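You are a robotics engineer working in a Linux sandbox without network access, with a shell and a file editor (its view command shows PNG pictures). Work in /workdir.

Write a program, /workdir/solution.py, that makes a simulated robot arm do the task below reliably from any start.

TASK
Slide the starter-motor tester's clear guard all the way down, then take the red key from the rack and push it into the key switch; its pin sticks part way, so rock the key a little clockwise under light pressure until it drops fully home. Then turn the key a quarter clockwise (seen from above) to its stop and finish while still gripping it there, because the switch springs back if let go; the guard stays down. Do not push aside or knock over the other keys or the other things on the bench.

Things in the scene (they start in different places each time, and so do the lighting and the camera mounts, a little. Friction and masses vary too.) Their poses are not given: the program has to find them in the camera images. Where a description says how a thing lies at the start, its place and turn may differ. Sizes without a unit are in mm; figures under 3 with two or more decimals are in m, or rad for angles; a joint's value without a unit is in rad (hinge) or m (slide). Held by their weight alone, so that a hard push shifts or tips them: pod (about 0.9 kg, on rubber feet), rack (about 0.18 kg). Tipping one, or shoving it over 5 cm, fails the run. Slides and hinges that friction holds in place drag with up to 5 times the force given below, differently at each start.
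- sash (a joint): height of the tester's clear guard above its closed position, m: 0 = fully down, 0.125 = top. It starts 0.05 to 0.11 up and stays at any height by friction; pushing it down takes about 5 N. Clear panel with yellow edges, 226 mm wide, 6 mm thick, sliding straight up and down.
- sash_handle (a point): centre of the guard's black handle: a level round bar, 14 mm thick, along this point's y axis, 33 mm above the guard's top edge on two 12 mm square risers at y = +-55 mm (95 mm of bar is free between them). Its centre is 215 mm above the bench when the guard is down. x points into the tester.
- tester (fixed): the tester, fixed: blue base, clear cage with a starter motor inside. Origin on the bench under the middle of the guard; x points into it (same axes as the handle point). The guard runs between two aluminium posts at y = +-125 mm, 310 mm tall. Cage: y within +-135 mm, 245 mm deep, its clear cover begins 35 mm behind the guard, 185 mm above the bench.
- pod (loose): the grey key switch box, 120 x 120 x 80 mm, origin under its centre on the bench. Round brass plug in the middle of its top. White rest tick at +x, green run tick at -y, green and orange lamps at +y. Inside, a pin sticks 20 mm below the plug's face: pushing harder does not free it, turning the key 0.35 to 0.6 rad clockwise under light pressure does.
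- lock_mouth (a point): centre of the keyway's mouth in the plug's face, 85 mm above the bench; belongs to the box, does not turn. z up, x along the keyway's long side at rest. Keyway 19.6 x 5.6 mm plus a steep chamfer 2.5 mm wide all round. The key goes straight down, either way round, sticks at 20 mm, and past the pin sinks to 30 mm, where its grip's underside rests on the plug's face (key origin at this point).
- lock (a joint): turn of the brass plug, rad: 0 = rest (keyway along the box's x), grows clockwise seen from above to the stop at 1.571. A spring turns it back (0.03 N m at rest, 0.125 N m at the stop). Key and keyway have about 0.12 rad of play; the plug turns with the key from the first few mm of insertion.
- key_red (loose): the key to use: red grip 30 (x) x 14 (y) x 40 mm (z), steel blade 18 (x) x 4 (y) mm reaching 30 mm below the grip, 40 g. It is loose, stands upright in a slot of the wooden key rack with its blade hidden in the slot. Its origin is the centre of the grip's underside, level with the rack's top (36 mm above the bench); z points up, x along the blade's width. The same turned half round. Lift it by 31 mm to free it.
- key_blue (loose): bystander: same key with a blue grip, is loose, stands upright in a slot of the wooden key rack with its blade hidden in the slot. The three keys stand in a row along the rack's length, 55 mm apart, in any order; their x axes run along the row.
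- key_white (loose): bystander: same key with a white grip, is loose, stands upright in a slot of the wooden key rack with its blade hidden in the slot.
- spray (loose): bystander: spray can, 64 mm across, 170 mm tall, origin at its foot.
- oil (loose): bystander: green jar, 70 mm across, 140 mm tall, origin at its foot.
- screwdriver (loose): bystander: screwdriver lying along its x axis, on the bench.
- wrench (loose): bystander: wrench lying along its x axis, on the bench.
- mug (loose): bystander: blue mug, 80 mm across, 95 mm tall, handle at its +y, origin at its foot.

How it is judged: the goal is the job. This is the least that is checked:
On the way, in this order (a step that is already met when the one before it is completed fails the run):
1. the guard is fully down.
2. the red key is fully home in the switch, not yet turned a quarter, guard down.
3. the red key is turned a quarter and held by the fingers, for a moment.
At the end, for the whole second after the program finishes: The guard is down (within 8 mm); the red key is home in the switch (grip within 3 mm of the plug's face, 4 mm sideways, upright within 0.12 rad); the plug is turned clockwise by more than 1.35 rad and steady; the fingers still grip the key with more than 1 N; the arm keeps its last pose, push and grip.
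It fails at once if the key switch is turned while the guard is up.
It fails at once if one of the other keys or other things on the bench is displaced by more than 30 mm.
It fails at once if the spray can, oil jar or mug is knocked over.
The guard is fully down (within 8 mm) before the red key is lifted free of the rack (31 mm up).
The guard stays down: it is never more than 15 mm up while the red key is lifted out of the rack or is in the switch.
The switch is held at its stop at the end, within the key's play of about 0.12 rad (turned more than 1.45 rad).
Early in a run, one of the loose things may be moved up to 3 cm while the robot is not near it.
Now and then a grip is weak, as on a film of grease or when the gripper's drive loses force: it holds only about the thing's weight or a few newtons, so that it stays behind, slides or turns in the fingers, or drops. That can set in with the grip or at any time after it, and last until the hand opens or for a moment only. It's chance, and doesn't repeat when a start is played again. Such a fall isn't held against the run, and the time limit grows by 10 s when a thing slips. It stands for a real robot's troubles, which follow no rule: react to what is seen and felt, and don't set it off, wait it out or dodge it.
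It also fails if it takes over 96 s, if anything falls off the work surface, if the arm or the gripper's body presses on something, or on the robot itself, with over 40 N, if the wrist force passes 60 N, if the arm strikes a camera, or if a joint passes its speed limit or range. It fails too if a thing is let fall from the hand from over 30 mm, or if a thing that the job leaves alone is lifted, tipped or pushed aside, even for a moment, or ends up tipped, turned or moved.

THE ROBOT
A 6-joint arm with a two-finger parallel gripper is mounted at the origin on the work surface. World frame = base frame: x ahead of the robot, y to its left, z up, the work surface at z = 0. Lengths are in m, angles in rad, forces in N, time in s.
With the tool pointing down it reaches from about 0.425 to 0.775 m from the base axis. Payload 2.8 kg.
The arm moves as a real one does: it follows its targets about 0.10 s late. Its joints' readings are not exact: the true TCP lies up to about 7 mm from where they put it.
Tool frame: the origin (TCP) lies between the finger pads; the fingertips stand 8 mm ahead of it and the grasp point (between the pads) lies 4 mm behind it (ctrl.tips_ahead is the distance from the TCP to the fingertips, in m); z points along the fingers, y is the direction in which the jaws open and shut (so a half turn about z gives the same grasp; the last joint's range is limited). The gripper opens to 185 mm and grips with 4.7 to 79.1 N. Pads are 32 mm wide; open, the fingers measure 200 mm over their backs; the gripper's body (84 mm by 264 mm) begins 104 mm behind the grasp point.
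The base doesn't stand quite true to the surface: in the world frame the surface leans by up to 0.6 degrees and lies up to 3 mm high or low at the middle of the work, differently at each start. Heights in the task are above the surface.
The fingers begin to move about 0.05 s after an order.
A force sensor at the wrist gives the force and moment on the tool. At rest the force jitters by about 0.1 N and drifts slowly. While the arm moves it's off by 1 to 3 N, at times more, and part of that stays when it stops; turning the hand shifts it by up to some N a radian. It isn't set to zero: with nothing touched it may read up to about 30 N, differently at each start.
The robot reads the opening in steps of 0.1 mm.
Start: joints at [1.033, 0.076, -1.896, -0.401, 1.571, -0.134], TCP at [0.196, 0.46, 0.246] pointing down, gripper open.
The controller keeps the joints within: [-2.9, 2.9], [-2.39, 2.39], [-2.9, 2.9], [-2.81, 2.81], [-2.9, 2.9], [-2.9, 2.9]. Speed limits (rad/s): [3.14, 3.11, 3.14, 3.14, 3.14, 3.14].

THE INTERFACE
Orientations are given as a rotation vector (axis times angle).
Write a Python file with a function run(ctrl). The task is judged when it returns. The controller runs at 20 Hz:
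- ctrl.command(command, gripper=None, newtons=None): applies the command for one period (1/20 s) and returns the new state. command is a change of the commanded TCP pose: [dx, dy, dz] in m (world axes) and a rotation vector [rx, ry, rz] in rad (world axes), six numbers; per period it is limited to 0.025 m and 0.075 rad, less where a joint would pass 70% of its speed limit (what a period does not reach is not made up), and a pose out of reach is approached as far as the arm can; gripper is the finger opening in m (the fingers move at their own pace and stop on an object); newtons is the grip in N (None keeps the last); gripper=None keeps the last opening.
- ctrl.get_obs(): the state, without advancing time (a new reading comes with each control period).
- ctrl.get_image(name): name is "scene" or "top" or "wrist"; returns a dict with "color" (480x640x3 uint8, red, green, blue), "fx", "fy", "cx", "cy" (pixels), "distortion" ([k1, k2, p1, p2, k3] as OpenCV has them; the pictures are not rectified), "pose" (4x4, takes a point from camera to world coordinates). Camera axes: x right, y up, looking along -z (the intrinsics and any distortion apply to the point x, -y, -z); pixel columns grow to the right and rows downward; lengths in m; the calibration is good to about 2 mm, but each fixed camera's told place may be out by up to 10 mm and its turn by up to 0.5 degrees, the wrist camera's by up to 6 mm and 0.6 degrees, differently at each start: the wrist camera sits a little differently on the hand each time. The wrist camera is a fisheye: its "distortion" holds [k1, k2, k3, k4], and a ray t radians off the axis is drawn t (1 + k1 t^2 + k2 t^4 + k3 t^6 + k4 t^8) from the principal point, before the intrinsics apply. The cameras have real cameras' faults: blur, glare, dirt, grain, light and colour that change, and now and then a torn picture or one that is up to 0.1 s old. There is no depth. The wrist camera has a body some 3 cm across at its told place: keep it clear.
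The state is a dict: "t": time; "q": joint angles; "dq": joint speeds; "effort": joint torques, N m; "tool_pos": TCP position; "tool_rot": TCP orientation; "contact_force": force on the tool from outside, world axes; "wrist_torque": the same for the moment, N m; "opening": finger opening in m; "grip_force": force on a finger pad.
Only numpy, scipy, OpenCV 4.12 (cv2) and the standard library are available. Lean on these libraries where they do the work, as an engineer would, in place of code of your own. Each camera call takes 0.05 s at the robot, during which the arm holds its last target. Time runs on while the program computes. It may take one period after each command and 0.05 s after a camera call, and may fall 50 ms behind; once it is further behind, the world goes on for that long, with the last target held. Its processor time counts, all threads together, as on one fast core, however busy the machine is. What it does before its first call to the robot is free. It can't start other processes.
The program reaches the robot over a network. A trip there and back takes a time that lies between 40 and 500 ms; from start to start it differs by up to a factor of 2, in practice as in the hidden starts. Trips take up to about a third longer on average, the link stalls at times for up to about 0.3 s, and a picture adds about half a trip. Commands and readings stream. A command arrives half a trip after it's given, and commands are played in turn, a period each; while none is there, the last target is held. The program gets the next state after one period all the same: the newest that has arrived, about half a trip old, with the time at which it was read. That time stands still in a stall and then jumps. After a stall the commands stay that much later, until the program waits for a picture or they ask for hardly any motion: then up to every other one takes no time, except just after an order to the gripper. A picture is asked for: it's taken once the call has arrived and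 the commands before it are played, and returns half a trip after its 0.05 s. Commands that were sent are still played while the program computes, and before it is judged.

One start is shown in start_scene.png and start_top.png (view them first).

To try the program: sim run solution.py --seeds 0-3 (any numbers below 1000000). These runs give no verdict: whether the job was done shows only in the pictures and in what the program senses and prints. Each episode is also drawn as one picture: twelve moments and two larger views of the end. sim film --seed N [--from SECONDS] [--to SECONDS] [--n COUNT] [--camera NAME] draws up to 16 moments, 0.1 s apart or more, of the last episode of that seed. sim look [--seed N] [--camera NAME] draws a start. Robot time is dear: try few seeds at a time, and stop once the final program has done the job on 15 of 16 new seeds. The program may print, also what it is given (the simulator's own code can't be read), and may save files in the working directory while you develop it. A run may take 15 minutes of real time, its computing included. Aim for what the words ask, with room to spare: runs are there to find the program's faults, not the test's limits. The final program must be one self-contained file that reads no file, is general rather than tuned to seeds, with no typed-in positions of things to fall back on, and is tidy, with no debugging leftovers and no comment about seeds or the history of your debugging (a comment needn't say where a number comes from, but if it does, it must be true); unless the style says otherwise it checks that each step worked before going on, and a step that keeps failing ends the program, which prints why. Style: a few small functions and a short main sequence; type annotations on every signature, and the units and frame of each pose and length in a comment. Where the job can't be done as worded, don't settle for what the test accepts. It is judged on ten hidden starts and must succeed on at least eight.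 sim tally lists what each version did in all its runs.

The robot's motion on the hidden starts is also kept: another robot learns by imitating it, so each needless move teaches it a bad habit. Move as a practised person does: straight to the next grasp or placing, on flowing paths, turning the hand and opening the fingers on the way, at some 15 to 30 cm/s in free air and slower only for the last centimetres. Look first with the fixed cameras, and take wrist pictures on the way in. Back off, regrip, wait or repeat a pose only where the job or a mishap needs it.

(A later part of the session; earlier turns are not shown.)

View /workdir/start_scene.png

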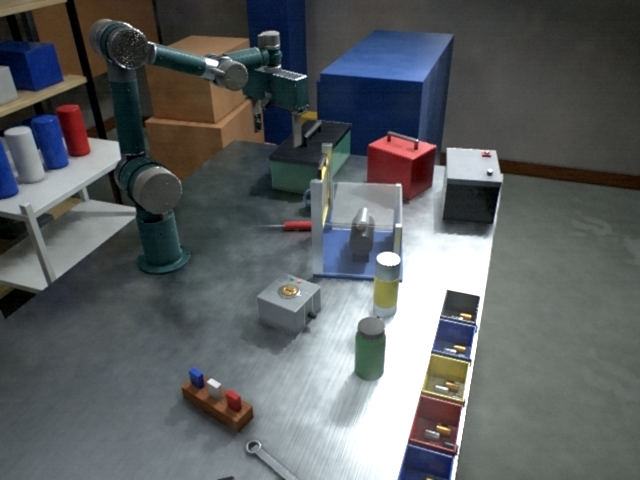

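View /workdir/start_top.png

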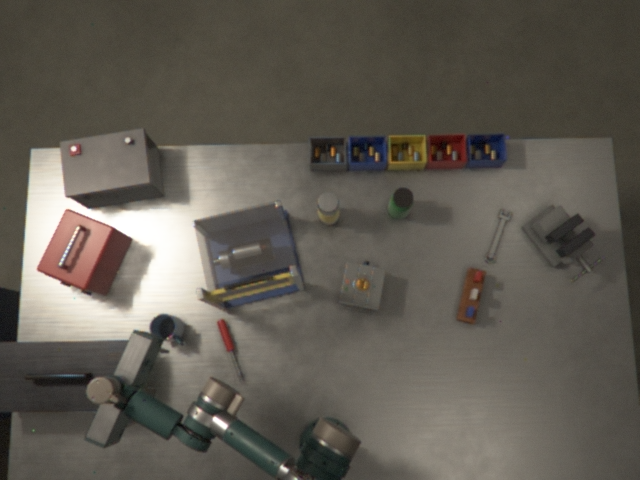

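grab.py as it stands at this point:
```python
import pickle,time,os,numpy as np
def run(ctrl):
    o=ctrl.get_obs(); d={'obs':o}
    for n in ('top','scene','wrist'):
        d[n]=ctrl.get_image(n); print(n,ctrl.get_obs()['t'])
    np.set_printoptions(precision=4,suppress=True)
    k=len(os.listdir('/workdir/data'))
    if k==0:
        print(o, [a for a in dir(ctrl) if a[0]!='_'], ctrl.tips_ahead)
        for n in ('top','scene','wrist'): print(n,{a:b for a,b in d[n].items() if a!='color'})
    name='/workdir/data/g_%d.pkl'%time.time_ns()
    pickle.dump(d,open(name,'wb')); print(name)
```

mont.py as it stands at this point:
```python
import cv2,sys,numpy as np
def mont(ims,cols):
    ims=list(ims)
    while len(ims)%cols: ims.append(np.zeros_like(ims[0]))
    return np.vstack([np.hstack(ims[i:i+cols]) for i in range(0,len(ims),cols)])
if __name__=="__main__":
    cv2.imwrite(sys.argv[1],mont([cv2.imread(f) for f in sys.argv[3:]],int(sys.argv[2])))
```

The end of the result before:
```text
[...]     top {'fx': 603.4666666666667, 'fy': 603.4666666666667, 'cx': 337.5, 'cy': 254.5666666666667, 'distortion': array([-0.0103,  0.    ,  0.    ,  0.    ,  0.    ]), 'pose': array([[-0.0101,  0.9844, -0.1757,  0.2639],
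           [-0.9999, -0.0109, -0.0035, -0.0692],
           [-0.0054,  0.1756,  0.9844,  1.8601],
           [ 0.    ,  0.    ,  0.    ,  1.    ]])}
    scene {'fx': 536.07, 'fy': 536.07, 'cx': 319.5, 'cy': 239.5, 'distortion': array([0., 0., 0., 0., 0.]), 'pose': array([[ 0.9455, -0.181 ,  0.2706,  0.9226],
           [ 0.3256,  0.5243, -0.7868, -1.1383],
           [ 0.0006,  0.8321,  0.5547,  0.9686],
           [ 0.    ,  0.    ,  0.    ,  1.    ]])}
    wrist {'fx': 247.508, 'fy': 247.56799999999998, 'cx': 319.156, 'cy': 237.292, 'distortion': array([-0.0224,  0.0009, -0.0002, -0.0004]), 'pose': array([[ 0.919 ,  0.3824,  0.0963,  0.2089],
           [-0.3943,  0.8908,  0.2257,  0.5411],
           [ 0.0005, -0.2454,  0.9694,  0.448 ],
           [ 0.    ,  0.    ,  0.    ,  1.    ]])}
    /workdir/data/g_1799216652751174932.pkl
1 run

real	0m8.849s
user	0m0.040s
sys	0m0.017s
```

```bash
cd /workdir; time sim run grab.py --seeds 1-23 > g.log; grep -E "seed|pkl|wrist 0|wrist 1" g.log | grep -v peaks | paste - - - ; sim tally
```

```text
seed 1: ran (2.11 s)	    wrist 0.7333	    /workdir/data/g_1799216666898370839.pkl
seed 2: ran (2.14 s)	    wrist 0.7833	    /workdir/data/g_1799216667037761542.pkl
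seed 3: ran (2.28 s)	    wrist 0.8917	    /workdir/data/g_1799216666451467567.pkl
seed 4: ran (2.26 s)	    wrist 0.8833	    /workdir/data/g_1799216667193755919.pkl
seed 5: ran (2.17 s)	    wrist 0.7917	    /workdir/data/g_1799216673977674723.pkl
seed 6: ran (2.32 s)	    wrist 0.9083	    /workdir/data/g_1799216676533608221.pkl
seed 7: ran (2.15 s)	    wrist 0.7667	    /workdir/data/g_1799216676268999888.pkl
seed 8: ran (2.01 s)	    wrist 0.65	    /workdir/data/g_1799216676282164320.pkl
seed 9: ran (2.11 s)	    wrist 0.725	    /workdir/data/g_1799216682196850349.pkl
seed 10: ran (2.36 s)	    wrist 0.9083	    /workdir/data/g_1799216685147997664.pkl
seed 11: ran (2.26 s)	    wrist 0.8667	    /workdir/data/g_1799216685011599114.pkl
seed 12: ran (2.23 s)	    wrist 0.8167	    /workdir/data/g_1799216685177727990.pkl
seed 13: ran (2.05 s)	    wrist 0.6917	    /workdir/data/g_1799216690215092619.pkl
seed 14: ran (2.05 s)	    wrist 0.6917	    /workdir/data/g_1799216693521719856.pkl
seed 15: ran (1.98 s)	    wrist 0.6333	    /workdir/data/g_1799216693572311310.pkl
seed 16: ran (1.97 s)	    wrist 0.6167	    /workdir/data/g_1799216693702469465.pkl
seed 17: ran (2.33 s)	    wrist 0.8833	    /workdir/data/g_1799216700286967834.pkl
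seed 18: ran (2.43 s)	    wrist 1.025	    /workdir/data/g_1799216704122654776.pkl
seed 19: ran (2.12 s)	    wrist 0.7583	    /workdir/data/g_1799216703574220634.pkl
seed 20: ran (2.27 s)	    wrist 0.875	    /workdir/data/g_1799216703935006661.pkl
seed 21: ran (2.42 s)	    wrist 1.025	    /workdir/data/g_1799216711281377200.pkl
seed 22: ran (2.06 s)	    wrist 0.6917	    /workdir/data/g_1799216713997866588.pkl
seed 23: ran (2.2 s)	    wrist 0.825	    /workdir/data/g_1799216714252476762.pkl
version 1, grab.py: 24 runs, on seeds 0-23; peak wrist force 0 N, highest fall 0 mm, largest shift of a thing to be left alone 0 mm
The program as it stands hasn't run.

real	0m56.466s
user	0m0.039s
sys	0m0.017s
```

```bash
cd /workdir; mv data/g_1799216652751174932.pkl data/s0.pkl; grep -E "^seed|pkl" g.log | paste - - | awk '{gsub(":","",$2); print "mv",$NF,"data/s"$2".pkl"}' | sh; ls data
cat > v1.py <<'E'
import pickle,cv2,numpy as np
from mont import mont
D=[pickle.load(open(f'data/s{i}.pkl','rb')) for i in range(24)]
cv2.imwrite('a.png',mont([d['wrist']['color'][:360,320:,::-1] for d in D],6))
cv2.imwrite('b.png',mont([cv2.resize(d['top']['color'][150:370,110:510,::-1],None,fx=1.25,fy=1.25) for d in D],4))
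from scipy.spatial.transform import Rotation as R
np.set_printoptions(precision=4,suppress=True)
for d in D[:6]:
    o=d['obs'];T=np.eye(4);T[:3,:3]=R.from_rotvec(o['tool_rot']).as_matrix();T[:3,3]=o['tool_pos']
    print(np.linalg.inv(T)@d['wrist']['pose'], d['wrist']['fx'],d['wrist']['cx'],d['top']['fx'],d['top']['pose'][:3,3])
print(T)
E
python3 v1.py
```

View /workdir/a.png

View /workdir/b.png

```text
s0.pkl
s1.pkl
s10.pkl
s11.pkl
s12.pkl
s13.pkl
s14.pkl
s15.pkl
s16.pkl
s17.pkl
s18.pkl
s19.pkl
s2.pkl
s20.pkl
s21.pkl
s22.pkl
s23.pkl
s3.pkl
s4.pkl
s5.pkl
s6.pkl
s7.pkl
s8.pkl
s9.pkl
[[-0.0015  0.9699  0.2435  0.0798]
 [ 1.      0.0017 -0.0004 -0.0205]
 [-0.0008  0.2435 -0.9699 -0.2025]
 [ 0.      0.      0.      1.    ]] 247.508 319.156 603.4666666666667 [ 0.2639 -0.0692  1.8601]
[[-0.0015  0.9699  0.2435  0.0798]
 [ 1.      0.0017 -0.0004 -0.0205]
 [-0.0008  0.2435 -0.9699 -0.2025]
 [ 0.      0.      0.      1.    ]] 247.508 319.156 603.4666666666667 [ 0.2566 -0.0457  1.8777]
[[-0.0015  0.9699  0.2435  0.0798]
 [ 1.      0.0017 -0.0004 -0.0205]
 [-0.0008  0.2435 -0.9699 -0.2025]
 [ 0.      0.      0.      1.    ]] 247.508 319.156 603.4666666666667 [ 0.2527 -0.0448  1.8841]
[[-0.0015  0.9697  0.2444  0.0796]
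 [ 1.      0.0016 -0.0003 -0.0205]
 [-0.0007  0.2444 -0.9697 -0.202 ]
 [ 0.      0.      0.      1.    ]] 247.508 319.156 603.4666666666667 [ 0.2499 -0.0537  1.8799]
[[-0.0015  0.9697  0.2444  0.0796]
 [ 1.      0.0016 -0.0003 -0.0205]
 [-0.0007  0.2444 -0.9697 -0.202 ]
 [ 0.      0.      0.      1.    ]] 247.508 319.156 603.4666666666667 [ 0.254  -0.0571  1.8818]
[[-0.0015  0.9699  0.2435  0.0798]
 [ 1.      0.0017 -0.0004 -0.0205]
 [-0.0008  0.2435 -0.9699 -0.2025]
 [ 0.      0.      0.      1.    ]] 247.508 319.156 603.4666666666667 [ 0.2535 -0.0523  1.8651]
[[ 0.3929  0.9196 -0.001   0.1962]
 [ 0.9196 -0.3929 -0.0016  0.4594]
 [-0.0019 -0.0003 -1.      0.2457]
 [ 0.      0.      0.      1.    ]]
```

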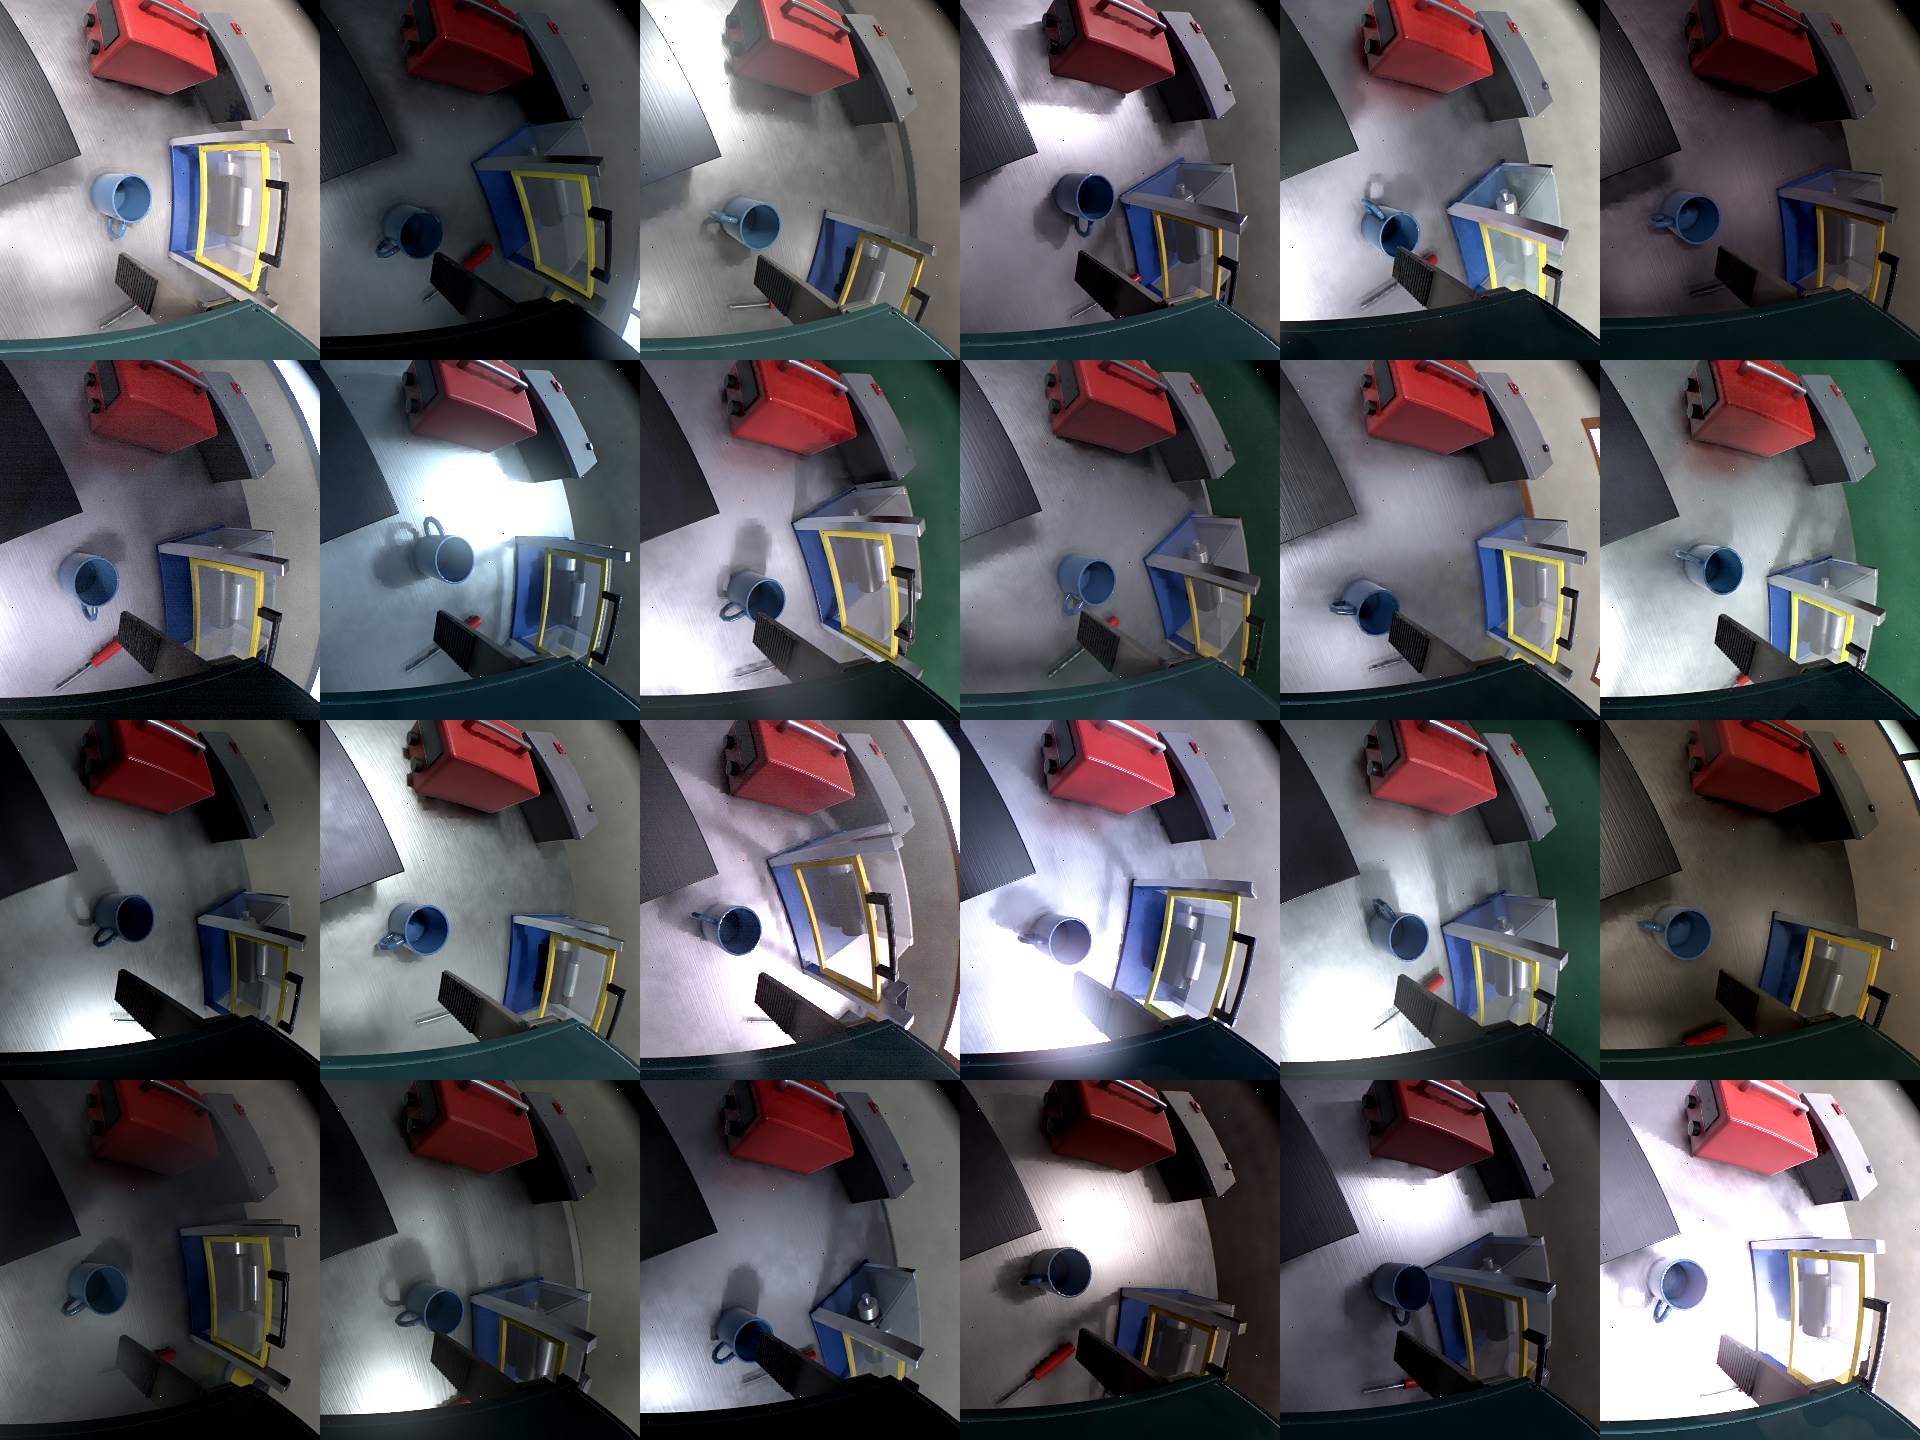

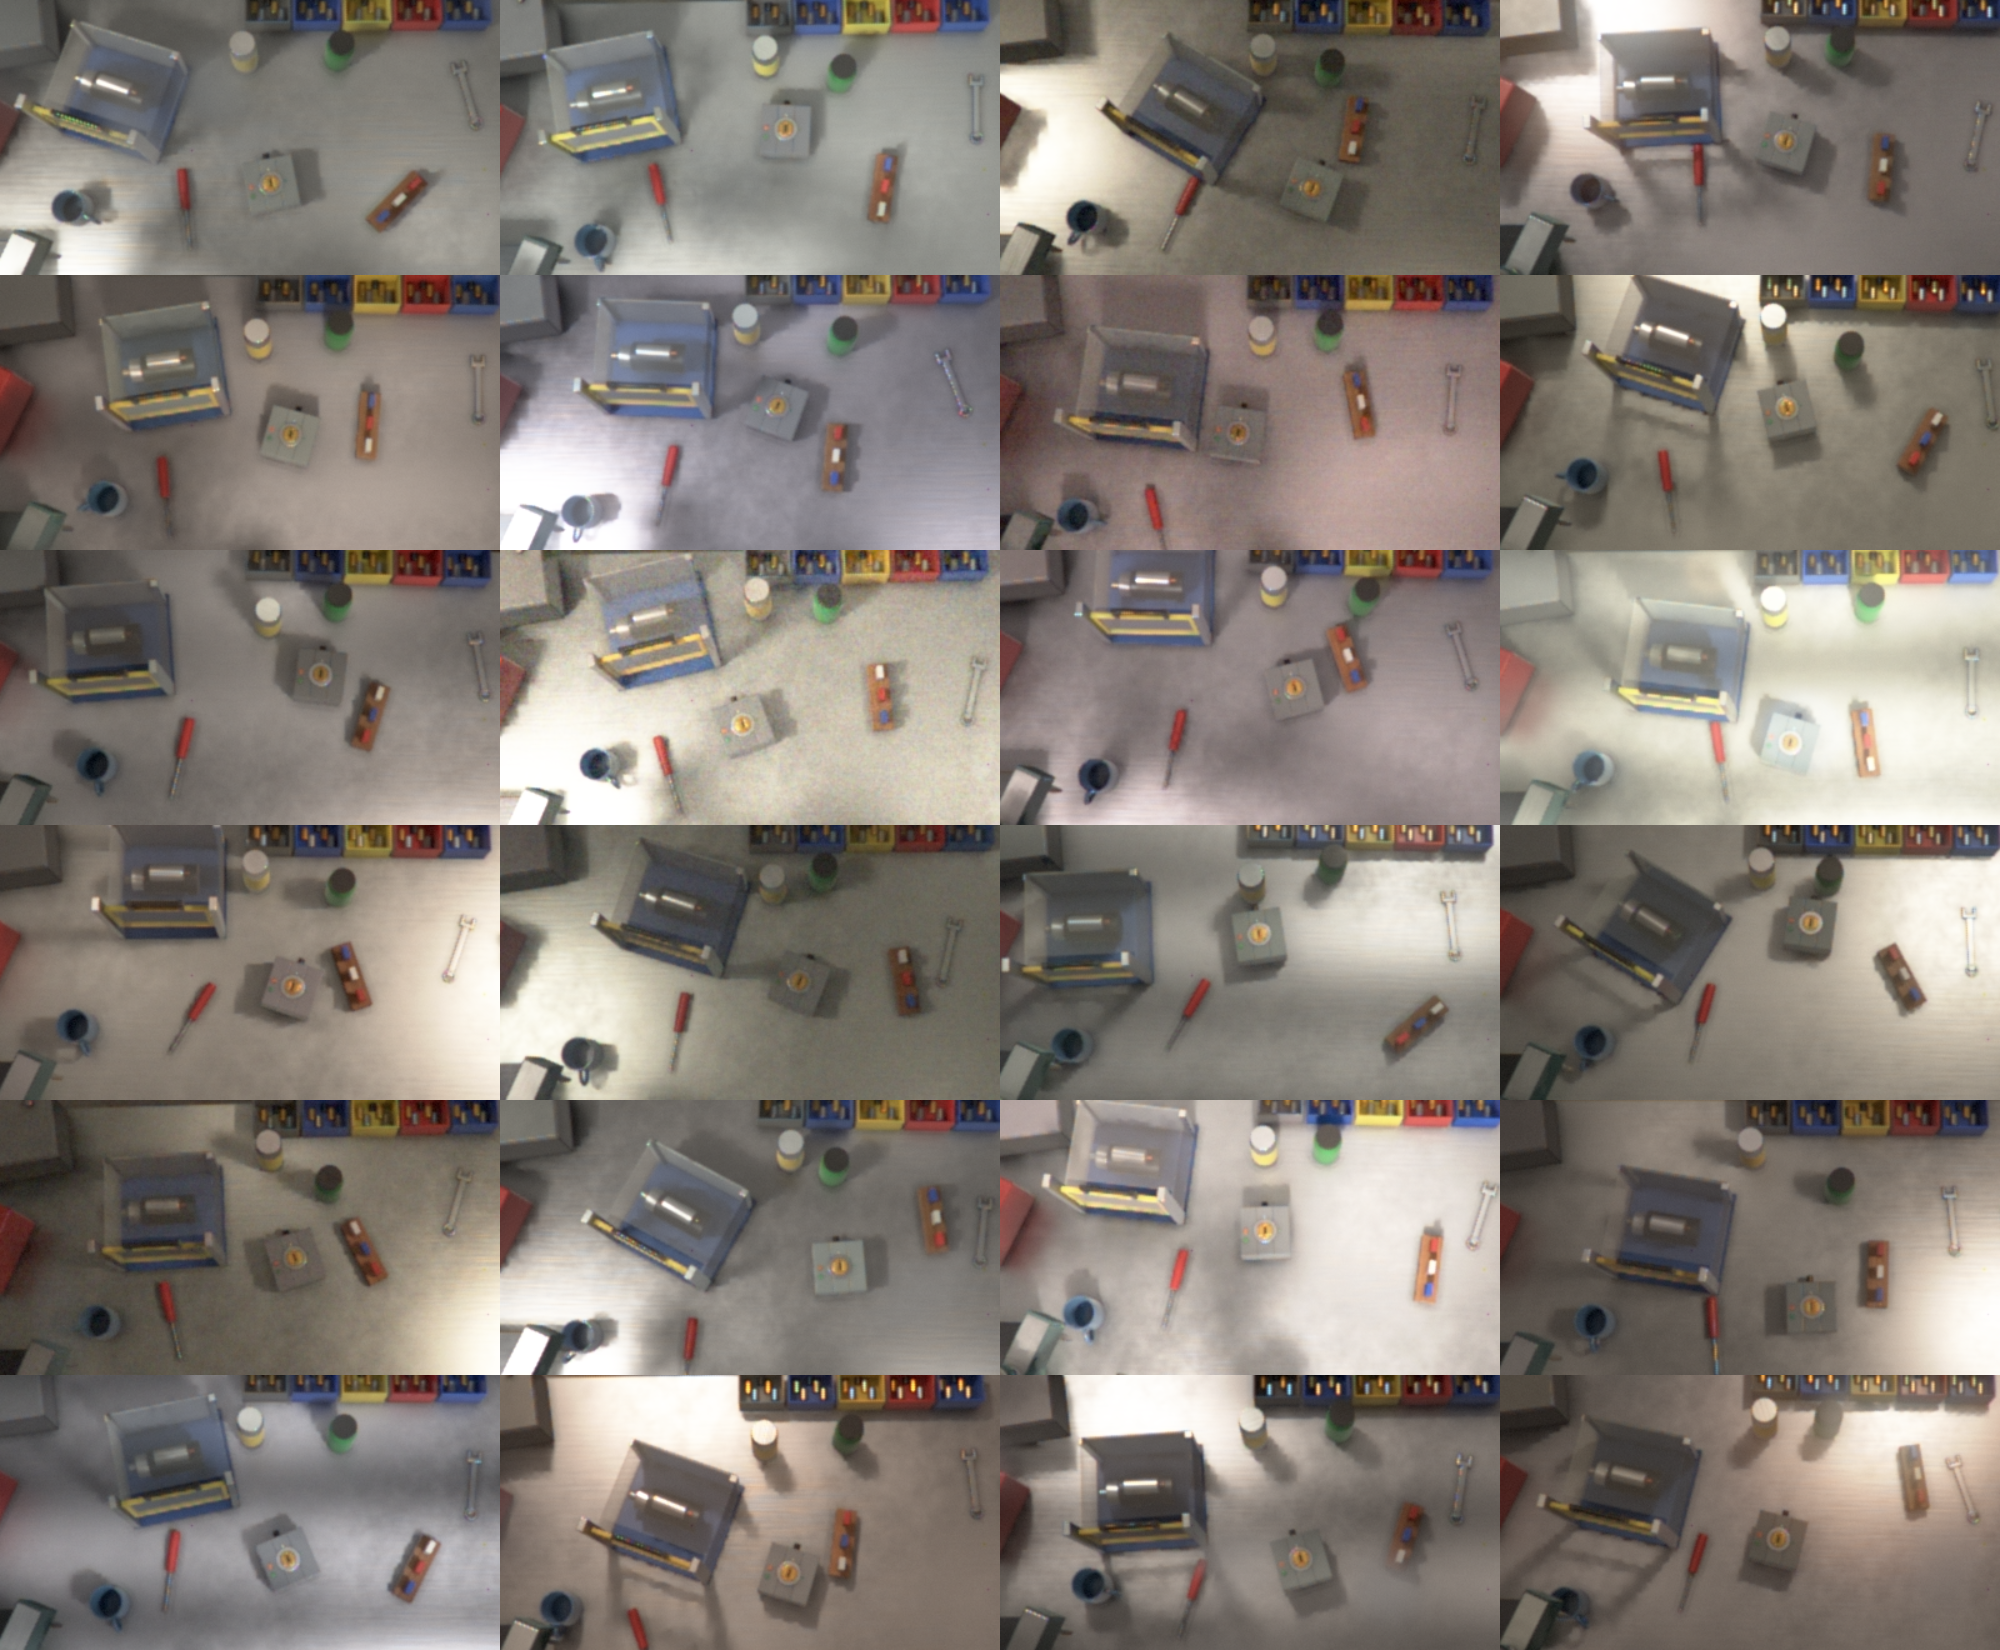

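```bash
cd /workdir; cat > geo.py <<'E'
import pickle,cv2,numpy as np
from scipy.spatial.transform import Rotation as R
from mont import mont
np.set_printoptions(precision=4,suppress=True,linewidth=160)
def load(i): return pickle.load(open(f'data/s{i}.pkl','rb'))
def proj(v,P):
    T=v['pose'];c=(P-T[:3,3])@T[:3,:3]*[1,-1,-1];k=v['distortion']
    if len(k)==4:
        r=np.hypot(c[...,0],c[...,1])+1e-12;t=np.arctan2(r,c[...,2]);s=t*(1+k[0]*t**2+k[1]*t**4+k[2]*t**6+k[3]*t**8)/r
    else:
        r2=(c[...,0]**2+c[...,1]**2)/c[...,2]**2;s=(1+k[0]*r2+k[1]*r2**2)/c[...,2]
    return np.stack([v['fx']*s*c[...,0]+v['cx'],v['fy']*s*c[...,1]+v['cy']],-1)
def ortho(v,o,u,w,nu,nw):
    a,b=np.meshgrid(np.arange(nu),np.arange(nw));P=np.array(o)+a[...,None]*np.array(u)+b[...,None]*np.array(w)
    m=proj(v,P).astype(np.float32);return cv2.remap(v['color'],m[...,0],m[...,1],cv2.INTER_CUBIC)[...,::-1]
E
cat > v2.py <<'E'
from geo import *
d=load(0)
a=cv2.resize(d['wrist']['color'][110:350,400:640,::-1],None,fx=4,fy=4,interpolation=cv2.INTER_CUBIC)
b=cv2.resize(d['wrist']['color'][110:350,60:300,::-1],None,fx=4,fy=4,interpolation=cv2.INTER_CUBIC)
d=load(6)
c=ortho(d['top'],[.85,.4,.085],[0,-.001,0],[-.001,0,0],960,500)
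e=ortho(d['scene'],[.85,.4,.085],[0,-.001,0],[-.001,0,0],960,500)
cv2.imwrite('a.png',np.vstack([np.hstack([b,a]),np.hstack([c,e])]))
E
python3 v2.py
```

View /workdir/a.png

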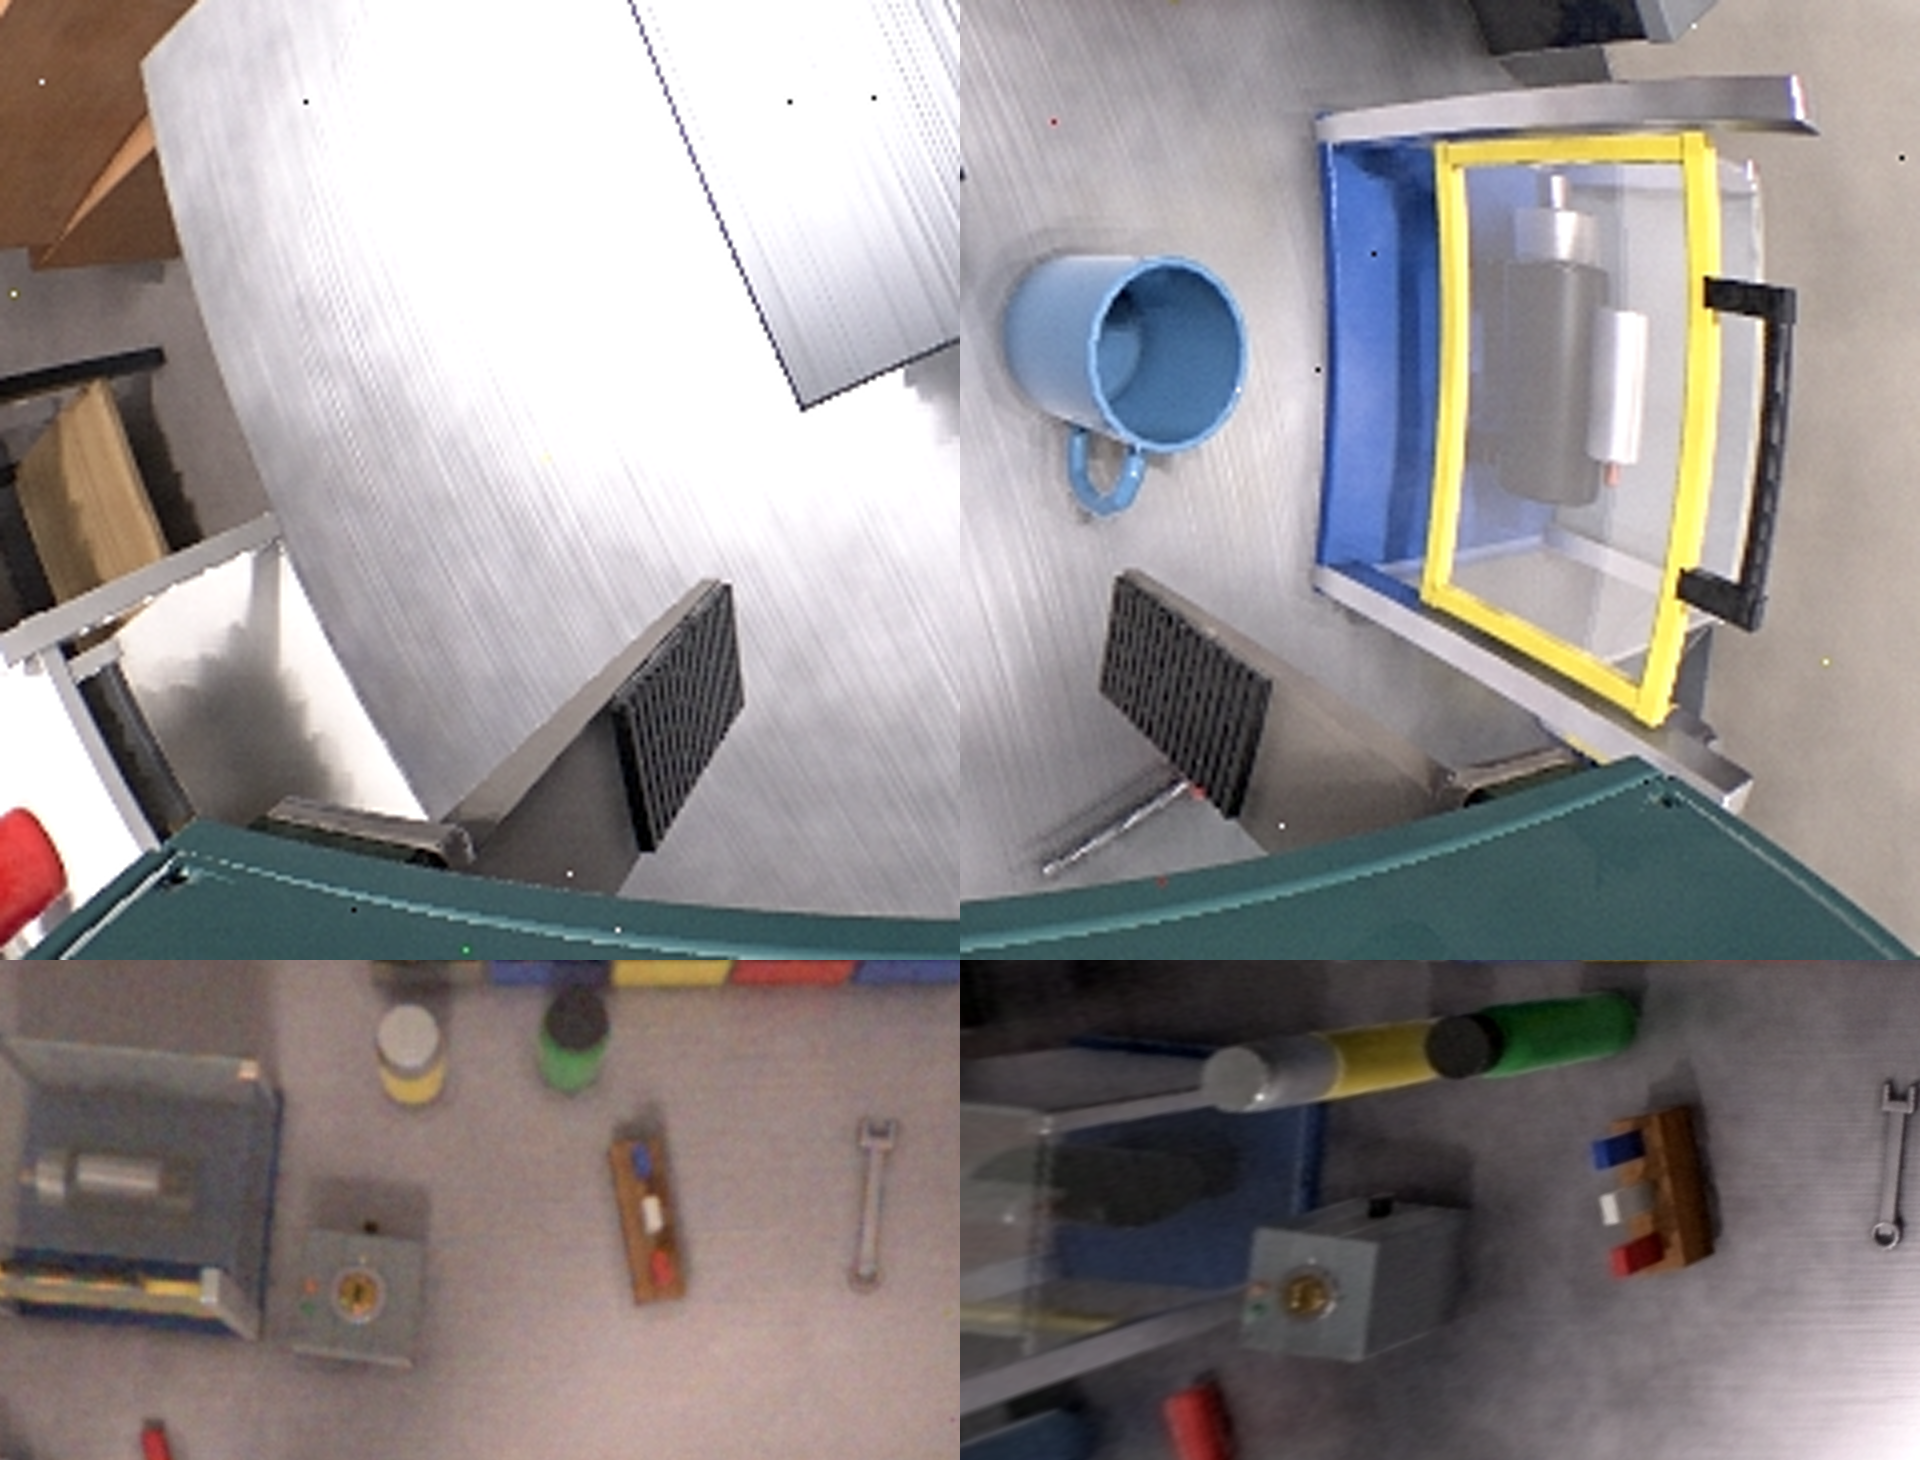

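```bash
cd /workdir; cat > v3.py <<'E'
from geo import *
def feats(img):
    f=cv2.medianBlur(img,3).astype(np.float32)
    s=f[::8,::8].reshape(-1,3); s=s[(s.max(1)<240)&(s.min(1)>15)]
    g=np.median(s/s.mean(1,keepdims=True),0)
    f=f/g
    r,gr,b=cv2.split(f); n=f.max(2)+25
    return dict(yellow=(np.minimum(r,gr)-b-np.maximum(r-gr,0)*.5)/n,warm=(r-b)/n,red=(r-gr-abs(gr-b))/n,blue=(b-np.maximum(r,gr))/n)
for name,out in (('top','a.png'),('scene','b.png')):
  ims=[]
  for i in (0,2,6,9,11,13,15,18,19,23):
    v=load(i)[name];F=feats(v['color'])
    c=(slice(150,370),slice(110,510)) if name=='top' else (slice(130,430),slice(150,450))
    ims+=[v['color'][c][...,::-1]]+[cv2.cvtColor(np.clip(F[k][c]*500,0,255).astype(np.uint8),cv2.COLOR_GRAY2BGR) for k in F]
  cv2.imwrite(out,mont(ims,5) if name=='top' else cv2.resize(mont(ims,10),None,fx=.66,fy=.66))
E
python3 v3.py
```

View /workdir/a.png

View /workdir/b.png

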